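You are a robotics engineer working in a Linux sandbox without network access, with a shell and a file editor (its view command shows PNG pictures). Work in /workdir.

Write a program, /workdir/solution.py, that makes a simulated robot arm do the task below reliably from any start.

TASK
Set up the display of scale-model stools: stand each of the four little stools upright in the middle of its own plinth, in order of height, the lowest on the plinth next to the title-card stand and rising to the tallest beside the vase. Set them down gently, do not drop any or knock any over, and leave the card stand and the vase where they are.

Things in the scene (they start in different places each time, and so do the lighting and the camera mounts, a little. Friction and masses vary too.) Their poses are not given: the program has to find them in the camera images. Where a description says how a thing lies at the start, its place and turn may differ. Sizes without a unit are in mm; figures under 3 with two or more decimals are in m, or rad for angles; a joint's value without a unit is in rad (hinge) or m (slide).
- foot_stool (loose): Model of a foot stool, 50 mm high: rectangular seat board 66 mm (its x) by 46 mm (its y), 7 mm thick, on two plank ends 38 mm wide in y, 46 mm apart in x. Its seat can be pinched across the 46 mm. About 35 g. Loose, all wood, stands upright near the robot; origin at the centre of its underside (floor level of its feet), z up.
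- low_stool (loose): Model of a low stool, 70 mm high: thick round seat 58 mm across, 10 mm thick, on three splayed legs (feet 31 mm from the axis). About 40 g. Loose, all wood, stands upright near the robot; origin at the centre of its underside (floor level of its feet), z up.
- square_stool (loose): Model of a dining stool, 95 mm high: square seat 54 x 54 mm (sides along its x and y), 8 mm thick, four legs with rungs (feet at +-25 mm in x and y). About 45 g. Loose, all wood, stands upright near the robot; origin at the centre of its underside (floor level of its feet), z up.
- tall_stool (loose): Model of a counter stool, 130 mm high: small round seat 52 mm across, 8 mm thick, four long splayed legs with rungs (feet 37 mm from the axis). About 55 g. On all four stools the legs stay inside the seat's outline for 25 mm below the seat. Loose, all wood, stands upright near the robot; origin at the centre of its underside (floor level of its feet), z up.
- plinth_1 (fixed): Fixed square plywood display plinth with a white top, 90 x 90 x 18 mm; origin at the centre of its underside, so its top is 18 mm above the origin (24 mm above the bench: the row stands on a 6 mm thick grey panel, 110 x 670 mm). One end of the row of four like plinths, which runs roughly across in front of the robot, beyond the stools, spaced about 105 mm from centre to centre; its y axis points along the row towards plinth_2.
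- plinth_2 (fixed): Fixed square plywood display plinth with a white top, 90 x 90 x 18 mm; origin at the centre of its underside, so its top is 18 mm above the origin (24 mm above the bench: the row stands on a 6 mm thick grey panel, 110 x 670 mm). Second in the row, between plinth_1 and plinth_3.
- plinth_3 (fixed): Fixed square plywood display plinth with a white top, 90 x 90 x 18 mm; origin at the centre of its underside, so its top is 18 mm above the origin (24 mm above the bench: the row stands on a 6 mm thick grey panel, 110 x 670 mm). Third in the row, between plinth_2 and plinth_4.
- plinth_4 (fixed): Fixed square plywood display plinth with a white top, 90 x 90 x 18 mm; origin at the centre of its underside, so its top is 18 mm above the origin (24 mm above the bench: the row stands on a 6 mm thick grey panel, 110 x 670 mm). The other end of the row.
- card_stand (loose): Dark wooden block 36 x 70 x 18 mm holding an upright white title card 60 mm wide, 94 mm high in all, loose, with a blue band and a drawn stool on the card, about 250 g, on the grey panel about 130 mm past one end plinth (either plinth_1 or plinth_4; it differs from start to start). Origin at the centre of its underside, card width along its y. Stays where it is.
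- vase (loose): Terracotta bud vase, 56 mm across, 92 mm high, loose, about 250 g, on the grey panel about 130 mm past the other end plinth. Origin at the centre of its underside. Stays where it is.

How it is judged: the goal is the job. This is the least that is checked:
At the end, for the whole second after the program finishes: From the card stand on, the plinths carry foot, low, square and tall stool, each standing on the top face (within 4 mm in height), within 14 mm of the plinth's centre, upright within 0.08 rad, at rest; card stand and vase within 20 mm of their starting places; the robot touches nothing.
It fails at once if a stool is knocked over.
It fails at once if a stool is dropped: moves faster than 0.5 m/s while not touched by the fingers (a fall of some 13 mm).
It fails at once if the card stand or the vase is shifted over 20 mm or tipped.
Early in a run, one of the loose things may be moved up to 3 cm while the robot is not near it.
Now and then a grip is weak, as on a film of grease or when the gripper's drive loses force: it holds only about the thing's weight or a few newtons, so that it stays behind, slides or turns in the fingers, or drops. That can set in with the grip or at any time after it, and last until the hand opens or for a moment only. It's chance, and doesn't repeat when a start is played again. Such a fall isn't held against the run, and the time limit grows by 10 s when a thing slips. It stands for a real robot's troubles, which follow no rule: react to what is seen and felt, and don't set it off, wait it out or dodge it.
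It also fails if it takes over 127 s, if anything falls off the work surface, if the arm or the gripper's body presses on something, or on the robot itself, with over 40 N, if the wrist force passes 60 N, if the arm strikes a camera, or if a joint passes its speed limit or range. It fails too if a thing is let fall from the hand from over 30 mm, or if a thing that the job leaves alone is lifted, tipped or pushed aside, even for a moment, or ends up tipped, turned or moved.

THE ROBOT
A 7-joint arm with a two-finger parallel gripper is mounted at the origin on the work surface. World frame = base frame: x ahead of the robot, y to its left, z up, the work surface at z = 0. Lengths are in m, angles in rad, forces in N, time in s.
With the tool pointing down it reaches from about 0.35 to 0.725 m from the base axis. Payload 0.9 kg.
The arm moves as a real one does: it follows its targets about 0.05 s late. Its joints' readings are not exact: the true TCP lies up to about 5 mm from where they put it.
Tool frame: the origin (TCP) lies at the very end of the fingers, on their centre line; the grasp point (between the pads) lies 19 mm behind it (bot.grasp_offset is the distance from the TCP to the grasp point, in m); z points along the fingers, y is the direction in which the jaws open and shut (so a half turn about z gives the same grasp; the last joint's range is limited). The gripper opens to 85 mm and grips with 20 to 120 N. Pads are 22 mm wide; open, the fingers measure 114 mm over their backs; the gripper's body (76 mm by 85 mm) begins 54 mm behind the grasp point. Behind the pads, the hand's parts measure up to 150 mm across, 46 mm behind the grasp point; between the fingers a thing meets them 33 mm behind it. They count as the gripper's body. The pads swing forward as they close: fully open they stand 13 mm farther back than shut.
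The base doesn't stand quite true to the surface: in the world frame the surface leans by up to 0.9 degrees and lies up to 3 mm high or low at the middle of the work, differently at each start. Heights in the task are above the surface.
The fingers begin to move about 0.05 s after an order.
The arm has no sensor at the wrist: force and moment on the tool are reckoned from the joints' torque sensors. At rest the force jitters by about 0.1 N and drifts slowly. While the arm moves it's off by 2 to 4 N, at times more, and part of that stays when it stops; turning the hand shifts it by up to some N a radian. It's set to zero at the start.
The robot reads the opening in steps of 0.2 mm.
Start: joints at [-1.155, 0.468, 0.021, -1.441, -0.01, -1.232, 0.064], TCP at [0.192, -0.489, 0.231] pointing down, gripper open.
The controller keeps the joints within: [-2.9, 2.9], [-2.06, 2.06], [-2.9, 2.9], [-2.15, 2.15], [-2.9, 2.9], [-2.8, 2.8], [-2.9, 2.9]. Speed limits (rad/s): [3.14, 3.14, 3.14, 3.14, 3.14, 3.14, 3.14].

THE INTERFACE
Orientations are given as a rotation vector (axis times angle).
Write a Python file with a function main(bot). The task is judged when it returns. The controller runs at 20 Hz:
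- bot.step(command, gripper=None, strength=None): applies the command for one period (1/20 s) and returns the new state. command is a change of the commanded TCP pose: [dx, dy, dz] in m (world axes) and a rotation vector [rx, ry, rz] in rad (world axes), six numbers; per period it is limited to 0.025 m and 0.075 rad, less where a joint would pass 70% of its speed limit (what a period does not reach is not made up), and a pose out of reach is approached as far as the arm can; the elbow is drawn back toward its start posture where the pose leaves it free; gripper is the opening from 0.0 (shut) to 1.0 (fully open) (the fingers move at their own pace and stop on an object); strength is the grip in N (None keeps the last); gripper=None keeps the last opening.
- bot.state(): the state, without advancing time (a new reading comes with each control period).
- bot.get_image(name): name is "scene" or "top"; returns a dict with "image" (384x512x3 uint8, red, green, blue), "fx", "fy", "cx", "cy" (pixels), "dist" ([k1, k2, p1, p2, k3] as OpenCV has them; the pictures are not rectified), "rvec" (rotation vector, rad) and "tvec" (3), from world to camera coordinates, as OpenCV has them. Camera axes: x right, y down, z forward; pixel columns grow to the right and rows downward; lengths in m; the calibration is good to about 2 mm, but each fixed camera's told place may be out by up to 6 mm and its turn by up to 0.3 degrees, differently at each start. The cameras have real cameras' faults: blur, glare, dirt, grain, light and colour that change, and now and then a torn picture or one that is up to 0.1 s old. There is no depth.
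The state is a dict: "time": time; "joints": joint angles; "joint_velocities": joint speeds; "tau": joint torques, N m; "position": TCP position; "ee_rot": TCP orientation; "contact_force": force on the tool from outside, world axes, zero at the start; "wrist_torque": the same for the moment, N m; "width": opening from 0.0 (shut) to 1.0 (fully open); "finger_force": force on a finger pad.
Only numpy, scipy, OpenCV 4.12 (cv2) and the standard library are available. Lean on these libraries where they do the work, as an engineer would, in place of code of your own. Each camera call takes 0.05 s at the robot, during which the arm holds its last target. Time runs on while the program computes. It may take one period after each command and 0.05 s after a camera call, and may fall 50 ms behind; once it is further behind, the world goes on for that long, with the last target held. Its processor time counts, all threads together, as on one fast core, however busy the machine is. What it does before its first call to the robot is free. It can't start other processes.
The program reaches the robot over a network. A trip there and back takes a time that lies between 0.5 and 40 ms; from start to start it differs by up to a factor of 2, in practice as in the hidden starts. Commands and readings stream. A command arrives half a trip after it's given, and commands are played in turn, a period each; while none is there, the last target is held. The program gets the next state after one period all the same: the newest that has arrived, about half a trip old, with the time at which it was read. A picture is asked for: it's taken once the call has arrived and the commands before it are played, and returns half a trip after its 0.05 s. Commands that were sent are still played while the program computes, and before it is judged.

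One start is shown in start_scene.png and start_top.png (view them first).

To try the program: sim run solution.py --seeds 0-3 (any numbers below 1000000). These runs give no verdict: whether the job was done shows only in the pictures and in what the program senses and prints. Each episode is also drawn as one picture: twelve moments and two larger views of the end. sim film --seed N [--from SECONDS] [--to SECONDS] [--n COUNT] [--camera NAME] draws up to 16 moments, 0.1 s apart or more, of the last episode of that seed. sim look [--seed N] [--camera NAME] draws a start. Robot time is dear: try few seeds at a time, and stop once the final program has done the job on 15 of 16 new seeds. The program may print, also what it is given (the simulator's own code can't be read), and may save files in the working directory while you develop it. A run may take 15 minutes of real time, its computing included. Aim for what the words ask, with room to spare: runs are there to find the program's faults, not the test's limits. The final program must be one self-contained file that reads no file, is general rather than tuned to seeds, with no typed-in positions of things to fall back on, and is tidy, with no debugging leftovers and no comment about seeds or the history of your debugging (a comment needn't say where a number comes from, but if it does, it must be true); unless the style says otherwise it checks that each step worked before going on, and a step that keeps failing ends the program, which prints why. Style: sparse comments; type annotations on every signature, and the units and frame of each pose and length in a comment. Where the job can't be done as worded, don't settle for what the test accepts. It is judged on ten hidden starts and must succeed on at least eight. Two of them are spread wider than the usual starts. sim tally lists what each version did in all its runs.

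View /workdir/start_scene.png

View /workdir/start_top.png

```bash
cd /workdir; ls -la; sim --help; sim run --help; sim look --help; nproc; python3 -V
```

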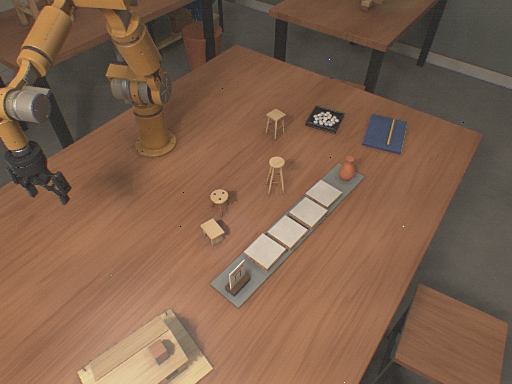

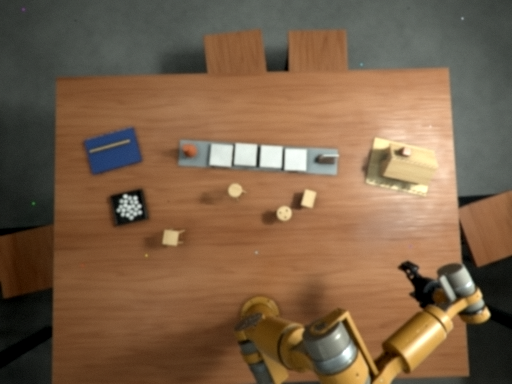

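```text
total 564
drwxr-xr-x  3 agent agent   4096 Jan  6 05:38 .
drwxr-xr-x 23 root  root    4096 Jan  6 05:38 ..
drwxr-xr-x  2 agent agent   4096 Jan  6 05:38 pics
-rw-r--r--  1 agent agent 305919 Jan  1  1970 start_scene.png
-rw-r--r--  1 agent agent 255575 Jan  1  1970 start_top.png
usage: sim [-h] {run,look,film,tally} ...

positional arguments:
  {run,look,film,tally}

options:
  -h, --help            show this help message and exit
usage: sim run [-h] [--seeds SEEDS] [--film] program

positional arguments:
  program

options:
  -h, --help     show this help message and exit
  --seeds SEEDS
  --film
usage: sim look [-h] [--seed SEED] [--camera CAMERA]

options:
  -h, --help       show this help message and exit
  --seed SEED
  --camera CAMERA
4
Python 3.13.15
```

```bash
cd /workdir; mkdir -p data; cat > cap.py <<'E'
import numpy as np, pickle, time
def main(bot):
    d={'state':bot.state(),'scene':[],'top':[]}
    for i in range(4):
        for n in ('scene','top'):
            d[n].append(bot.get_image(n))
    print(d['state'], bot.grasp_offset, [a for a in dir(bot) if a[0]!='_'])
    for n in ('scene','top'): print({k:v for k,v in d[n][0].items() if k!='image'})
    pickle.dump(d,open('/workdir/data/cap_%d.pkl'%(time.time()*1000),'wb'))
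E
time sim run cap.py --seeds 0-7; ls data pics
```

```text
seed 0: ran (1.72 s)
  peaks (forces smoothed over 0.04 s; joint_speed as a share of its limit): {'wrist_N': 0.06, 'joint_speed': 0.0}
  printed:
    {'time': 0.0, 'joints': array([-1.15461602,  0.46902738,  0.02059478, -1.44210921, -0.00968747,
           -1.23205195,  0.06443733]), 'joint_velocities': array([-0.00262995, -0.00102662, -0.0022944 , -0.00027377,  0.00134017,
            0.00458989,  0.00014082]), 'tau': array([-1.31028435e-01, -2.73941453e+01, -9.18044772e-01,  8.23602453e+00,
           -4.87985142e-01,  4.43573617e-03,  3.85215774e-02]), 'position': array([ 0.19164985, -0.48838056,  0.23068882]), 'ee_rot': array([-2.59481873e+00,  1.76940022e+00,  1.87896297e-03]), 'contact_force': array([0., 0., 0.]), 'wrist_torque': array([-0.00200417, -0.00129637, -0.00301459]), 'finger_force': 0.0, 'width': 0.9998009367681499} 0.0187 ['PlanningError', 'get_image', 'grasp_offset', 'state', 'step']
    {'fx': 370.49066666666664, 'fy': 370.3306666666667, 'cx': 255.6653333333333, 'cy': 195.94799999999998, 'dist': array([-7.390e-03, -5.318e-02, -5.800e-04,  2.000e-05,  3.621e-02]), 'rvec': array([ 2.31476085,  0.76756192, -0.28291859]), 'tvec': array([-0.37914086, -0.21078761,  1.44991875])}
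    {'fx': 278.4853333333333, 'fy': 278.4853333333333, 'cx': 262.5826666666666, 'cy': 192.43866666666665, 'dist': array([0., 0., 0., 0., 0.]), 'rvec': array([ 2.17632987, -2.19284927,  0.06648042]), 'tvec': array([-0.03541623,  0.50497948,  1.14839269])}
seed 1: ran (1.72 s)
  peaks (forces smoothed over 0.04 s; joint_speed as a share of its limit): {'wrist_N': 0.03, 'joint_speed': 0.0}
  printed:
    {'time': 0.0, 'joints': array([-1.15460515,  0.46906046,  0.02055325, -1.44213084, -0.009687  ,
           -1.23198739,  0.06438996]), 'joint_velocities': array([-0.00226241, -0.00042859,  0.00256174,  0.00227988,  0.00162319,
            0.00115532,  0.001198  ]), 'tau': array([ 2.06493686e-01, -2.13768679e+01, -7.63836857e-01,  8.26819977e+00,
           -4.23935362e-01,  1.56748792e-02,  3.78718438e-02]), 'position': array([ 0.19163993, -0.48839205,  0.23066619]), 'ee_rot': array([-2.59485391e+00,  1.76938388e+00,  1.88018293e-03]), 'contact_force': array([0., 0., 0.]), 'wrist_torque': array([ 0.00297482, -0.00680626,  0.0020137 ]), 'finger_force': 0.0, 'width': 0.9998009367681499} 0.0187 ['PlanningError', 'get_image', 'grasp_offset', 'state', 'step']
    {'fx': 370.49066666666664, 'fy': 370.3306666666667, 'cx': 255.6653333333333, 'cy': 195.94799999999998, 'dist': array([-7.390e-03, -5.318e-02, -5.800e-04,  2.000e-05,  3.621e-02]), 'rvec': array([ 2.29010056,  0.73771916, -0.29827072]), 'tvec': array([-0.38934882, -0.19708728,  1.4380146 ])}
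    {'fx': 278.4853333333333, 'fy': 278.4853333333333, 'cx': 262.5826666666666, 'cy': 192.43866666666665, 'dist': array([0., 0., 0., 0., 0.]), 'rvec': array([ 2.16613392, -2.21035086,  0.07009695]), 'tvec': array([-0.01447435,  0.50085848,  1.1687402 ])}
seed 2: ran (1.72 s)
  peaks (forces smoothed over 0.04 s; joint_speed as a share of its limit): {'wrist_N': 0.08, 'joint_speed': 0.0}
  printed:
    {'time': 0.0, 'joints': array([-1.15455733,  0.46906175,  0.02057919, -1.44201218, -0.00970494,
           -1.23196859,  0.06440577]), 'joint_velocities': array([1.64642716e-03, 5.96967094e-04, 1.52831508e-03, 4.09693341e-03,
           1.61112157e-03, 8.67562342e-05, 3.00690980e-04]), 'tau': array([-2.10283037e-01, -2.13260420e+01, -9.92329839e-01,  1.05674691e+01,
           -4.82768978e-01,  8.56890379e-03, -6.69245781e-03]), 'position': array([ 0.19169386, -0.48843233,  0.2307035 ]), 'ee_rot': array([-2.59496851e+00,  1.76934793e+00,  1.70036577e-03]), 'contact_force': array([0., 0., 0.]), 'wrist_torque': array([ 0.0007492 ,  0.00390862, -0.00212878]), 'finger_force': 0.0, 'width': 0.9998009367681499} 0.0187 ['PlanningError', 'get_image', 'grasp_offset', 'state', 'step']
    {'fx': 370.49066666666664, 'fy': 370.3306666666667, 'cx': 255.6653333333333, 'cy': 195.94799999999998, 'dist': array([-7.390e-03, -5.318e-02, -5.800e-04,  2.000e-05,  3.621e-02]), 'rvec': array([ 2.32114365,  0.76392348, -0.29759441]), 'tvec': array([-0.38235228, -0.22774107,  1.4443423 ])}
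    {'fx': 278.4853333333333, 'fy': 278.4853333333333, 'cx': 262.5826666666666, 'cy': 192.43866666666665, 'dist': array([0., 0., 0., 0., 0.]), 'rvec': array([ 2.2067511 , -2.17361968,  0.09844411]), 'tvec': array([-0.04553254,  0.50582255,  1.1672517 ])}
seed 3: ran (1.72 s)
  peaks (forces smoothed over 0.04 s; joint_speed as a share of its limit): {'wrist_N': 0.02, 'joint_speed': 0.0}
  printed:
    {'time': 0.0, 'joints': array([-1.15457408,  0.46906103,  0.02056113, -1.44210962, -0.00964398,
           -1.23199668,  0.06441345]), 'joint_velocities': array([ 2.00756353e-04,  1.52509431e-03, -2.65520893e-04, -9.75753672e-04,
            1.58820378e-04, -2.68113085e-03, -3.45119394e-05]), 'tau': array([-3.95508007e-01, -2.15287277e+01, -1.07331267e+00,  8.14933662e+00,
           -4.96958988e-01,  1.27388654e-02,  4.66276529e-02]), 'position': array([ 0.19167213, -0.48838489,  0.23067065]), 'ee_rot': array([-2.59482753e+00,  1.76936573e+00,  1.82949485e-03]), 'contact_force': array([0., 0., 0.]), 'wrist_torque': array([-0.00197987, -0.00275238, -0.00420887]), 'finger_force': 0.0, 'width': 0.9998009367681499} 0.0187 ['PlanningError', 'get_image', 'grasp_offset', 'state', 'step']
    {'fx': 370.49066666666664, 'fy': 370.3306666666667, 'cx': 255.6653333333333, 'cy': 195.94799999999998, 'dist': array([-7.390e-03, -5.318e-02, -5.800e-04,  2.000e-05,  3.621e-02]), 'rvec': array([ 2.32162331,  0.77903891, -0.27574759]), 'tvec': array([-0.37811874, -0.23974917,  1.44574797])}
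    {'fx': 278.4853333333333, 'fy': 278.4853333333333, 'cx': 262.5826666666666, 'cy': 192.43866666666665, 'dist': array([0., 0., 0., 0., 0.]), 'rvec': array([ 2.21093563, -2.16020845,  0.04754497]), 'tvec': array([-0.02456769,  0.48304899,  1.17521067])}
seed 4: ran (1.72 s)
  peaks (forces smoothed over 0.04 s; joint_speed as a share of its limit): {'wrist_N': 0.03, 'joint_speed': 0.0}
  printed:
    {'time': 0.0, 'joints': array([-1.15459804,  0.46906346,  0.02056369, -1.44209223, -0.00968106,
           -1.23200007,  0.06436156]), 'joint_velocities': array([-0.00075153, -0.00105407, -0.001596  ,  0.00116834,  0.00124973,
           -0.00099752, -0.00025842]), 'tau': array([ 1.72010633e-01, -2.15159450e+01, -8.49737713e-01,  8.21137194e+00,
           -4.73743122e-01,  5.16006437e-02, -1.68509389e-02]), 'position': array([ 0.19165483, -0.48839977,  0.23067642]), 'ee_rot': array([-2.59489393e+00,  1.76933041e+00,  1.84083692e-03]), 'contact_force': array([0., 0., 0.]), 'wrist_torque': array([ 0.00781763, -0.00561495,  0.00839524]), 'finger_force': 0.0, 'width': 0.9998009367681499} 0.0187 ['PlanningError', 'get_image', 'grasp_offset', 'state', 'step']
    {'fx': 370.49066666666664, 'fy': 370.3306666666667, 'cx': 255.6653333333333, 'cy': 195.94799999999998, 'dist': array([-7.390e-03, -5.318e-02, -5.800e-04,  2.000e-05,  3.621e-02]), 'rvec': array([ 2.29908023,  0.77360425, -0.32377574]), 'tvec': array([-0.37271783, -0.18538644,  1.45271797])}
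    {'fx': 278.4853333333333, 'fy': 278.4853333333333, 'cx': 262.5826666666666, 'cy': 192.43866666666665, 'dist': array([0., 0., 0., 0., 0.]), 'rvec': array([ 2.19101566, -2.16601389,  0.06425609]), 'tvec': array([-0.02525927,  0.50594404,  1.17190992])}
seed 5: ran (1.72 s)
  peaks (forces smoothed over 0.04 s; joint_speed as a share of its limit): {'wrist_N': 0.06, 'joint_speed': 0.0}
  printed:
    {'time': 0.0, 'joints': array([-1.15457901,  0.46902239,  0.02056467, -1.44215296, -0.00967004,
           -1.2320347 ,  0.06435424]), 'joint_velocities': array([-0.0014662 , -0.0022556 ,  0.00110735,  0.00043954,  0.0007251 ,
           -0.00365228, -0.00123467]), 'tau': array([-1.54153261e-01, -2.73196750e+01, -9.25190505e-01,  8.19800413e+00,
           -5.08233709e-01,  5.70456689e-03,  5.56446101e-02]), 'position': array([ 0.19165284, -0.48836293,  0.23067784]), 'ee_rot': array([-2.59488517e+00,  1.76927861e+00,  1.90606979e-03]), 'contact_force': array([0., 0., 0.]), 'wrist_torque': array([-0.00066068,  0.00176843,  0.00283481]), 'finger_force': 0.0, 'width': 0.9998009367681499} 0.0187 ['PlanningError', 'get_image', 'grasp_offset', 'state', 'step']
    {'fx': 370.49066666666664, 'fy': 370.3306666666667, 'cx': 255.6653333333333, 'cy': 195.94799999999998, 'dist': array([-7.390e-03, -5.318e-02, -5.800e-04,  2.000e-05,  3.621e-02]), 'rvec': array([ 2.29792425,  0.7654294 , -0.26927498]), 'tvec': array([-0.39100764, -0.21967072,  1.44386889])}
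    {'fx': 278.4853333333333, 'fy': 278.4853333333333, 'cx': 262.5826666666666, 'cy': 192.43866666666665, 'dist': array([0., 0., 0., 0., 0.]), 'rvec': array([ 2.17492295, -2.21012069,  0.07352361]), 'tvec': array([-0.02776946,  0.49240091,  1.15972697])}
seed 6: ran (1.72 s)
  peaks (forces smoothed over 0.04 s; joint_speed as a share of its limit): {'wrist_N': 0.05, 'joint_speed': 0.0}
  printed:
    {'time': 0.0, 'joints': array([-1.15462834,  0.46902213,  0.02055637, -1.44212392, -0.00971967,
           -1.23197329,  0.06439584]), 'joint_velocities': array([ 1.94364913e-04, -1.36454777e-03, -9.51321447e-04,  7.57580615e-04,
            9.10136188e-04, -6.50638093e-04, -7.76583760e-05]), 'tau': array([ 1.77254664e-01, -2.73869589e+01, -8.05632883e-01,  8.23813714e+00,
           -5.01638843e-01,  2.71922261e-02,  8.67062318e-03]), 'position': array([ 0.19162521, -0.48840784,  0.23068972]), 'ee_rot': array([-2.59488674e+00,  1.76943567e+00,  1.82417108e-03]), 'contact_force': array([0., 0., 0.]), 'wrist_torque': array([0.00343932, 0.00125161, 0.00159518]), 'finger_force': 0.0, 'width': 0.9998009367681499} 0.0187 ['PlanningError', 'get_image', 'grasp_offset', 'state', 'step']
    {'fx': 370.49066666666664, 'fy': 370.3306666666667, 'cx': 255.6653333333333, 'cy': 195.94799999999998, 'dist': array([-7.390e-03, -5.318e-02, -5.800e-04,  2.000e-05,  3.621e-02]), 'rvec': array([ 2.30726249,  0.75081061, -0.29460134]), 'tvec': array([-0.38809873, -0.1978106 ,  1.45134447])}
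    {'fx': 278.4853333333333, 'fy': 278.4853333333333, 'cx': 262.5826666666666, 'cy': 192.43866666666665, 'dist': array([0., 0., 0., 0., 0.]), 'rvec': array([ 2.21487679, -2.18683862,  0.04353979]), 'tvec': array([-0.04817467,  0.50594111,  1.17470985])}
seed 7: ran (1.72 s)
  peaks (forces smoothed over 0.04 s; joint_speed as a share of its limit): {'wrist_N': 0.05, 'joint_speed': 0.0}
  printed:
    {'time': 0.0, 'joints': array([-1.15460283,  0.46906253,  0.02056276, -1.44205689, -0.00967198,
           -1.23202448,  0.06439451]), 'joint_velocities': array([-2.30559516e-05, -6.28297095e-05,  2.00275579e-03,  3.43064743e-03,
            1.44095873e-03,  1.28126669e-03, -1.49784037e-03]), 'tau': array([ -0.2234274 , -21.357137  ,  -1.06315701,  10.60732927,
            -0.51418736,  -0.03969753,   0.0416326 ]), 'position': array([ 0.19165732, -0.4884063 ,  0.230688  ]), 'ee_rot': array([-2.59485615e+00,  1.76938433e+00,  1.81845272e-03]), 'contact_force': array([0., 0., 0.]), 'wrist_torque': array([-0.00419829,  0.00281153,  0.00761661]), 'finger_force': 0.0, 'width': 0.9998009367681499} 0.0187 ['PlanningError', 'get_image', 'grasp_offset', 'state', 'step']
    {'fx': 370.49066666666664, 'fy': 370.3306666666667, 'cx': 255.6653333333333, 'cy': 195.94799999999998, 'dist': array([-7.390e-03, -5.318e-02, -5.800e-04,  2.000e-05,  3.621e-02]), 'rvec': array([ 2.31789938,  0.70849538, -0.28475192]), 'tvec': array([-0.39114069, -0.20752377,  1.42291167])}
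    {'fx': 278.4853333333333, 'fy': 278.4853333333333, 'cx': 262.5826666666666, 'cy': 192.43866666666665, 'dist': array([0., 0., 0., 0., 0.]), 'rvec': array([ 2.19476786, -2.13232371,  0.064191  ]), 'tvec': array([-0.03007019,  0.49760473,  1.14453039])}
8 run
data:
cap_1799214245383.pkl
cap_1799214245398.pkl
cap_1799214245490.pkl
cap_1799214245552.pkl
cap_1799214251394.pkl
cap_1799214251586.pkl
cap_1799214251665.pkl
cap_1799214251746.pkl

pics:

real	0m13.164s
user	0m0.030s
sys	0m0.009s
```

```bash
cd /workdir; ls . pics; cat > view.py <<'E'
import pickle,glob,cv2,numpy as np
fs=sorted(glob.glob('data/cap_*.pkl'))
D=[pickle.load(open(f,'rb')) for f in fs]
for n,(x0,x1,y0,y1) in (('scene',(150,400,80,320)),('top',(130,390,110,290))):
    ims=[cv2.resize(d[n][0]['image'][y0:y1,x0:x1,::-1],None,fx=3,fy=3,interpolation=cv2.INTER_CUBIC) for d in D]
    for k in range(2):
        a=ims[4*k:4*k+4]
        cv2.imwrite(f'v_{n}{k}.png',np.vstack([np.hstack(a[:2]),np.hstack(a[2:])]))
for d in D:
    for n in('scene','top'):
        c=d[n][0];R=cv2.Rodrigues(c['rvec'])[0];print(n,-R.T@c['tvec'],end=' ')
    print()
E
python3 view.py
```

View /workdir/v_scene0.png

View /workdir/v_top0.png

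View /workdir/v_scene1.png

View /workdir/v_top1.png

```text
.:
cap.py
data
pics
start_scene.png
start_top.png

pics:
scene [ 0.97028059 -0.67986845  0.94179357] top [ 0.41570283 -0.03043982  1.20055179] 
scene [ 0.98258925 -0.67010276  0.93255809] top [ 0.41739759 -0.02096724  1.20239171] 
scene [ 0.97986448 -0.68718868  0.90882298] top [ 0.42402986 -0.02442058  1.1985928 ] 
scene [ 0.96600715 -0.6744765   0.94992381] top [ 0.42695311 -0.04582465  1.17926905] 
scene [ 0.97234299 -0.69076444  0.92913572] top [ 0.41942459 -0.02888042  1.18804267] 
scene [ 0.97750414 -0.6747835   0.94090557] top [ 0.45901374 -0.04267295  1.19403762] 
scene [ 0.95358533 -0.6948178   0.91029557] top [ 0.39763089 -0.04923256  1.18234104] 
scene [ 0.99014258 -0.64823608  0.93972541] top [ 0.42080544 -0.03532416  1.20485071]
```

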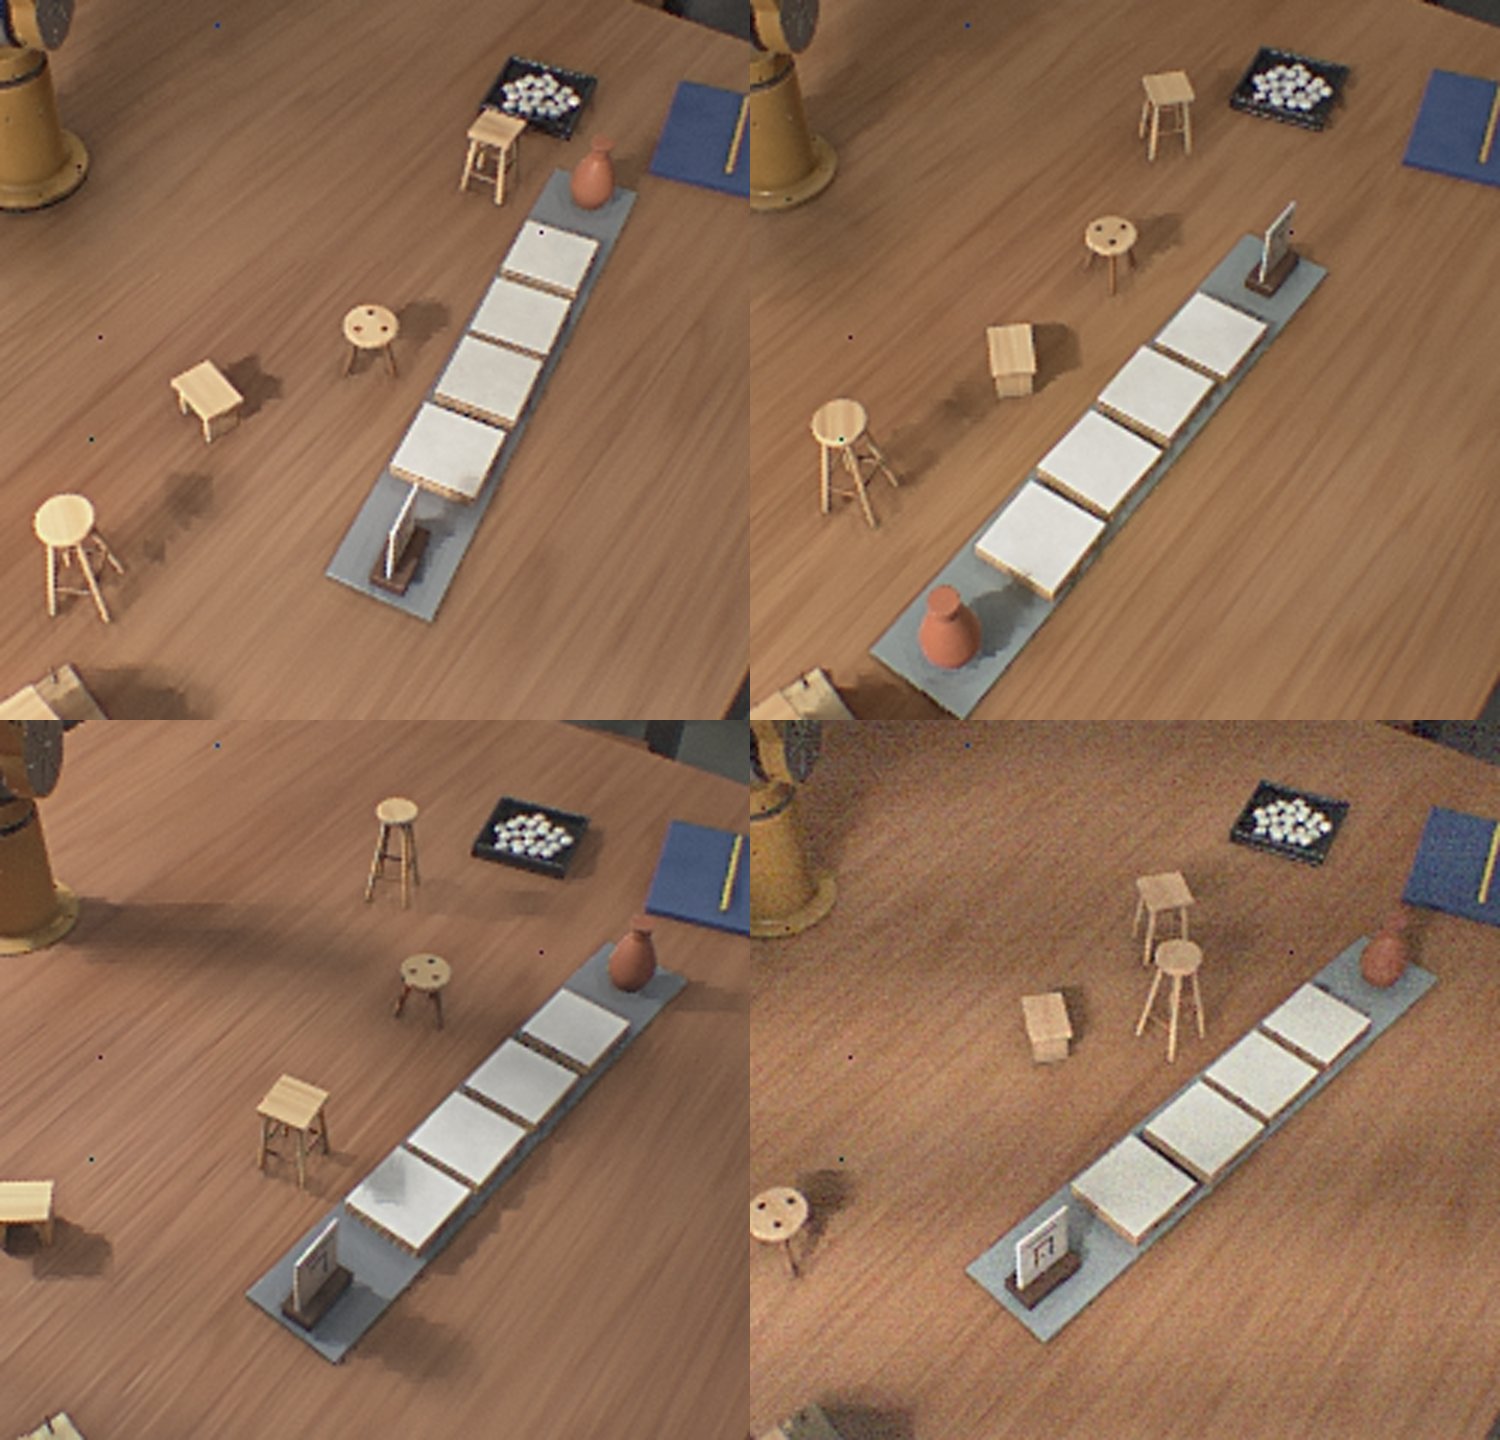

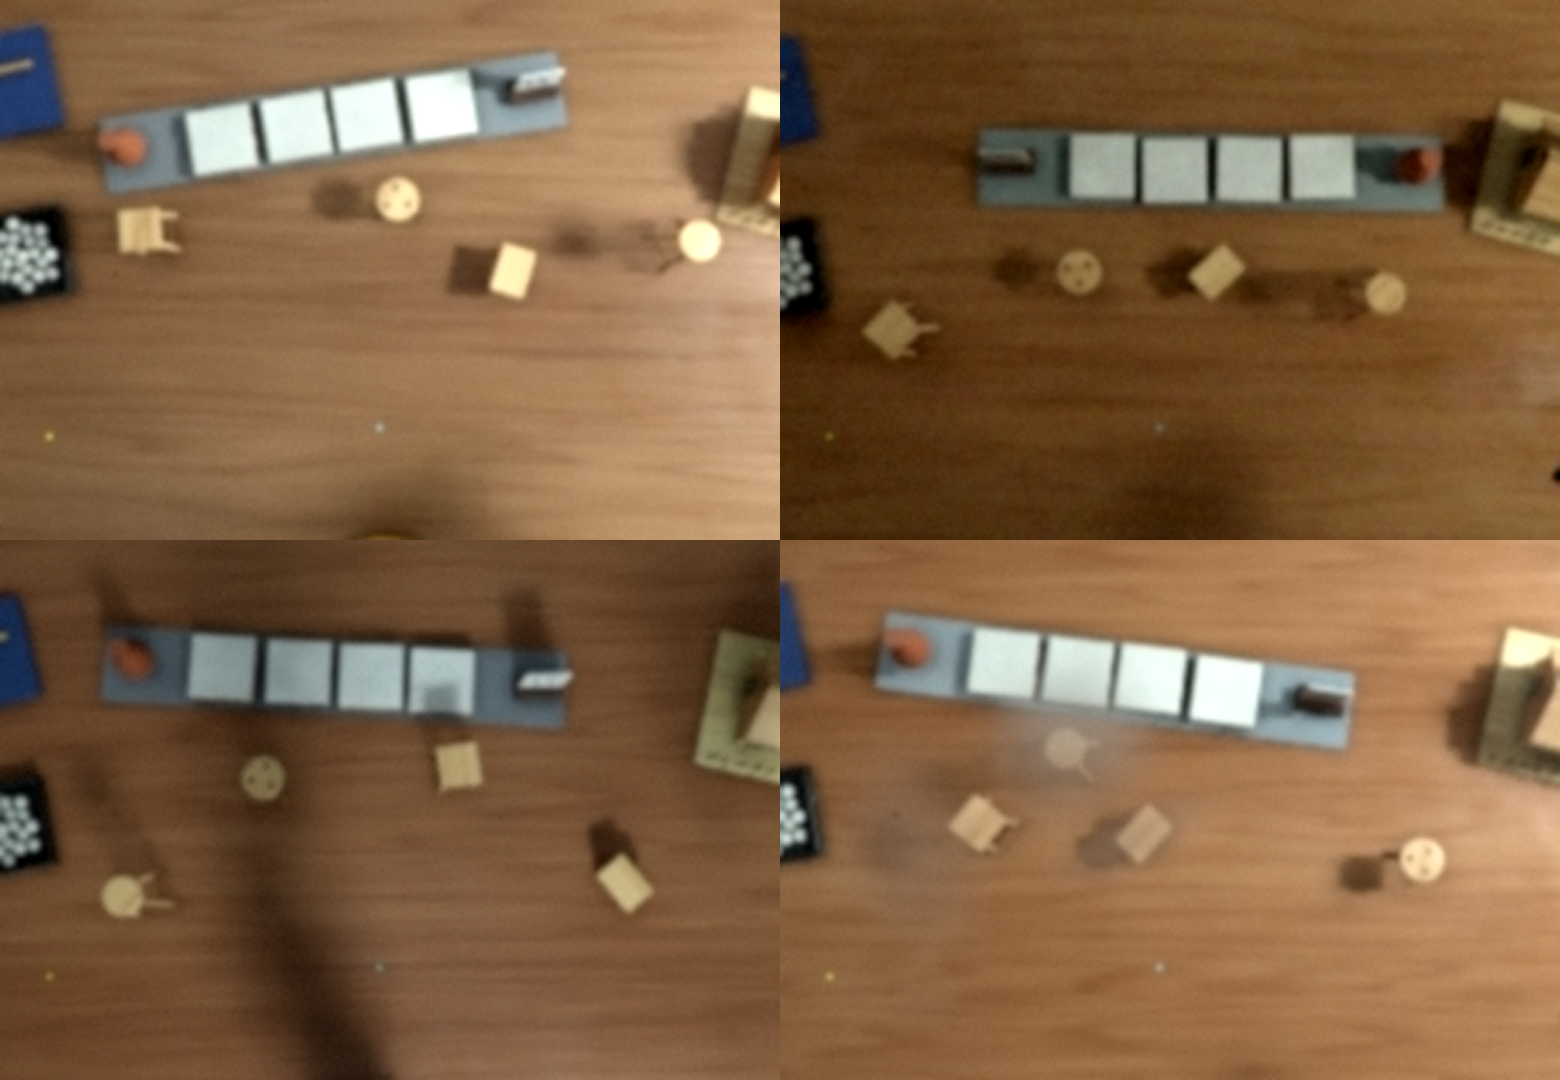

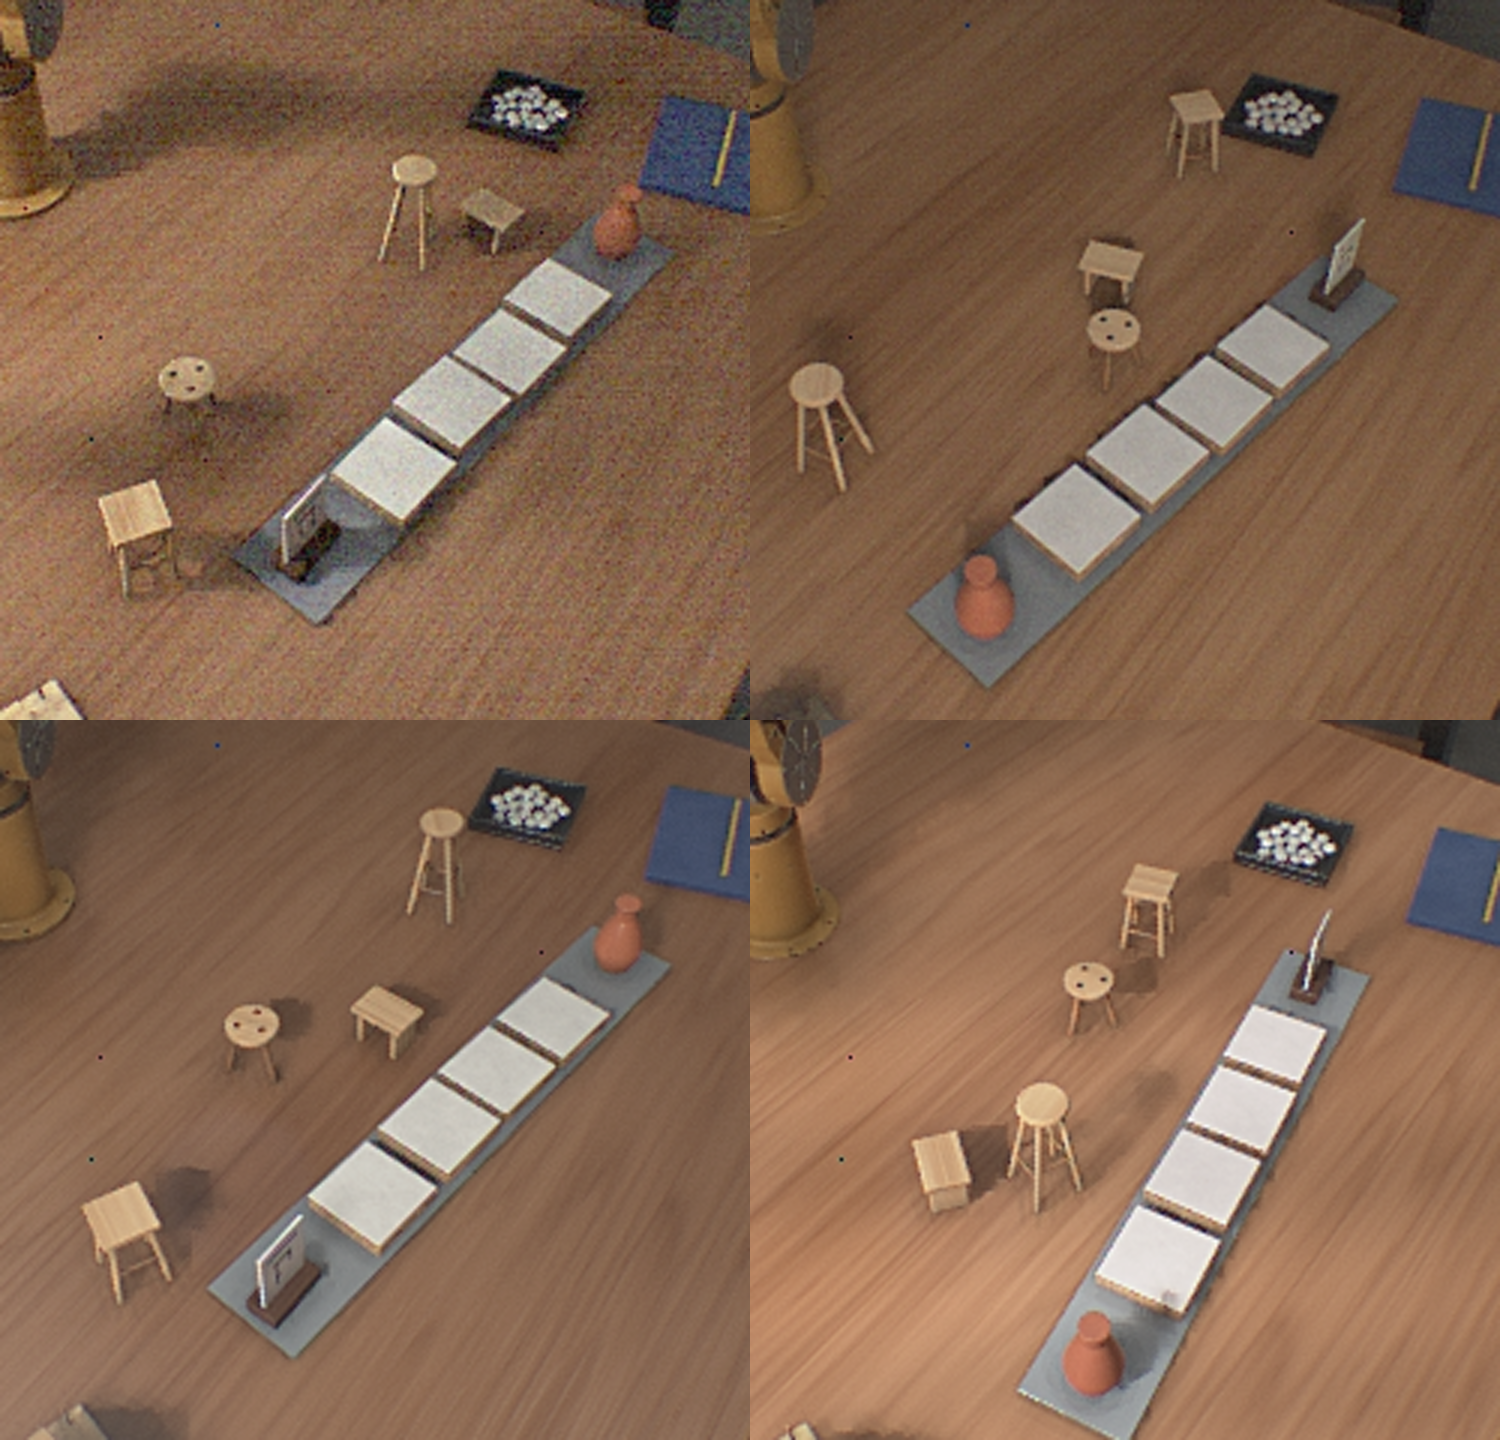

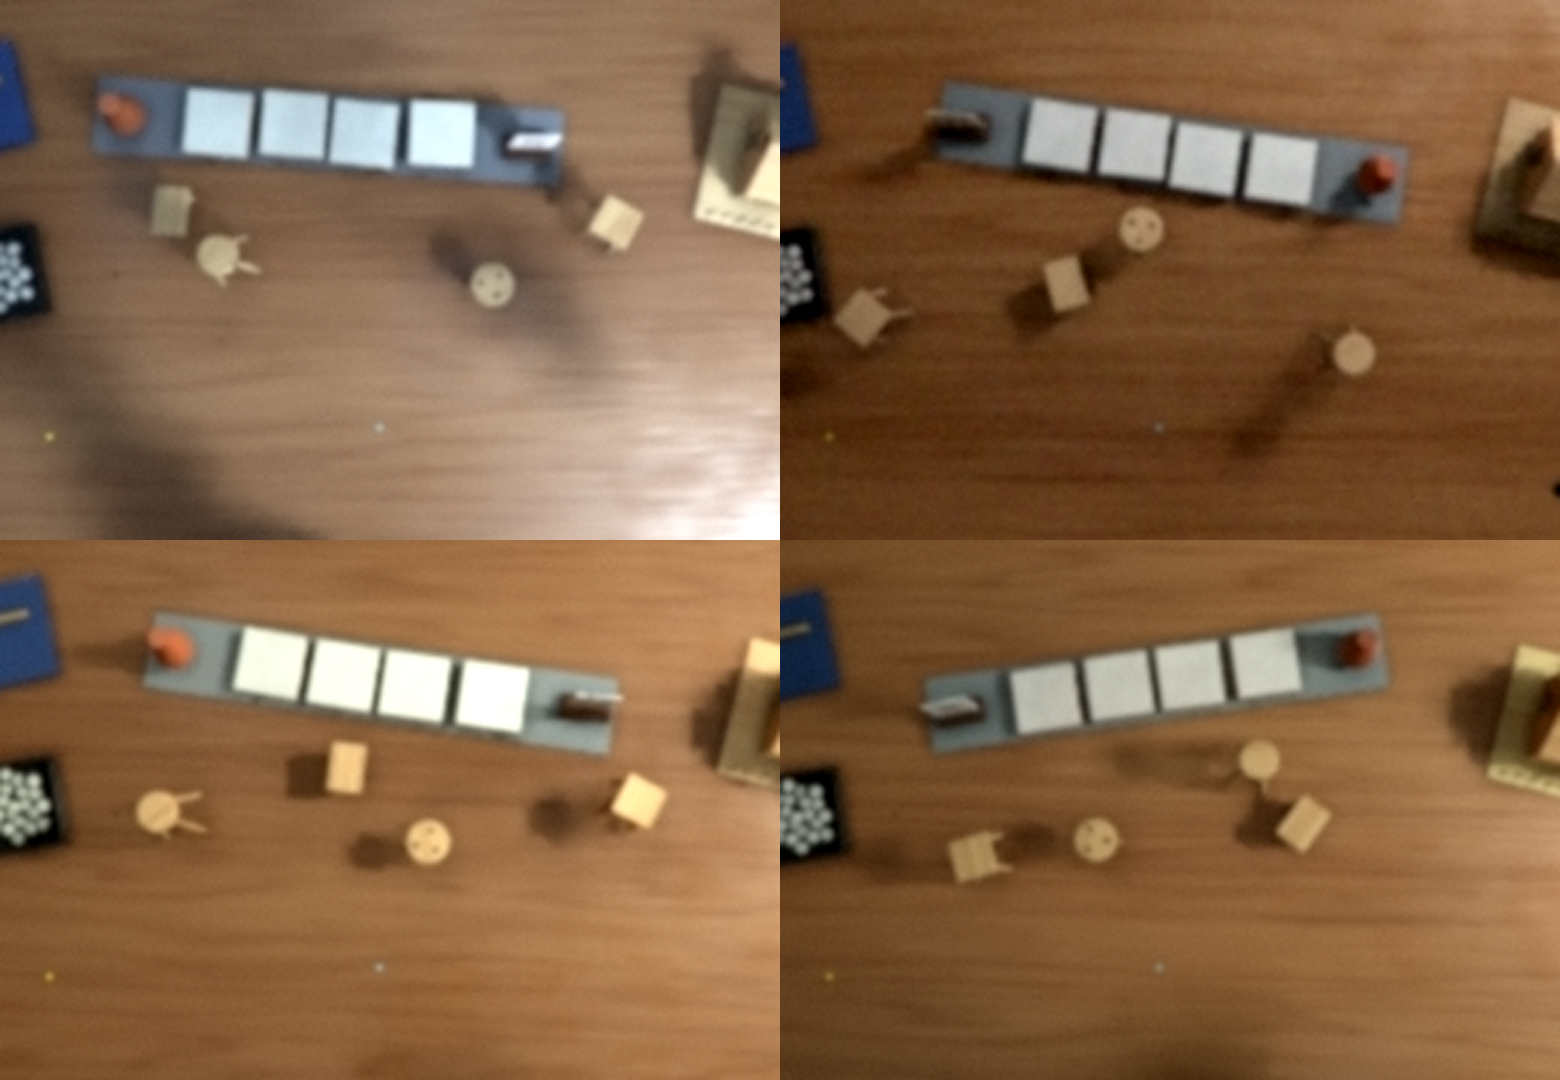

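```bash
cd /workdir; cat > view2.py <<'E'
import pickle,glob,cv2,numpy as np
fs=sorted(glob.glob('data/cap_*.pkl'))
D=[pickle.load(open(f,'rb')) for f in fs]
rows=[]
for k in (0,1,3,4,5):
    d=D[k];r=[]
    for n,(x0,x1,y0,y1) in (('scene',(130,390,90,290)),('top',(130,390,100,300))):
        im=np.median([c['image'] for c in d[n][:3]],0).astype(np.float32)[y0:y1,x0:x1]
        L=np.log(cv2.GaussianBlur(im,(0,0),.7)+15)
        for f in (2*L[...,1]-L[...,0]-L[...,2],L[...,1]-L[...,0],L[...,1]*.3):
            r.append(np.clip((f-np.median(f))*700+100,0,255))
    rows.append(np.hstack(r))
cv2.imwrite('v.png',np.vstack(rows))
for d in D:
    print([np.round([c['image'].mean() for c in d[n]],1) for n in('scene','top')],[np.round(np.std(d[n][0]['image']*1.-d[n][1]['image']),1) for n in('scene','top')])
E
python3 view2.py
```

View /workdir/v.png

```text
[array([103.3, 103.6, 127.6, 113.3]), array([104. , 104. , 104.1, 104.1])] [np.float64(2.7), np.float64(2.2)]
[array([98.3, 98.5, 98.6, 98.4]), array([51.9, 51.8, 51.5, 51.6])] [np.float64(2.8), np.float64(3.8)]
[array([101.9, 102. ,  95.3, 102.3]), array([64.1, 64.1, 64.1, 64.1])] [np.float64(3.0), np.float64(2.2)]
[array([106.8, 100.8, 105.3, 105.2]), array([103.3, 103.3, 103.3, 103.3])] [np.float64(11.4), np.float64(2.0)]
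[array([98.3, 98.1, 97.9, 98.1]), array([102.1, 102.1, 102.1, 102.1])] [np.float64(12.0), np.float64(2.0)]
[array([ 81.5, 103.3, 115.1, 103.2]), array([53.7, 54.1, 54.1, 54.2])] [np.float64(8.7), np.float64(4.4)]
[array([95.8, 95.7, 95.7, 91.5]), array([95.3, 95.4, 95.3, 95.4])] [np.float64(2.2), np.float64(2.2)]
[array([111.3, 111.1, 108. , 110.4]), array([73.6, 72.9, 73.2, 72.9])] [np.float64(4.9), np.float64(5.0)]
[ WARN:0@0.214] global loadsave.cpp:1063 imwrite_ Unsupported depth image for selected encoder is fallbacked to CV_8U.
```

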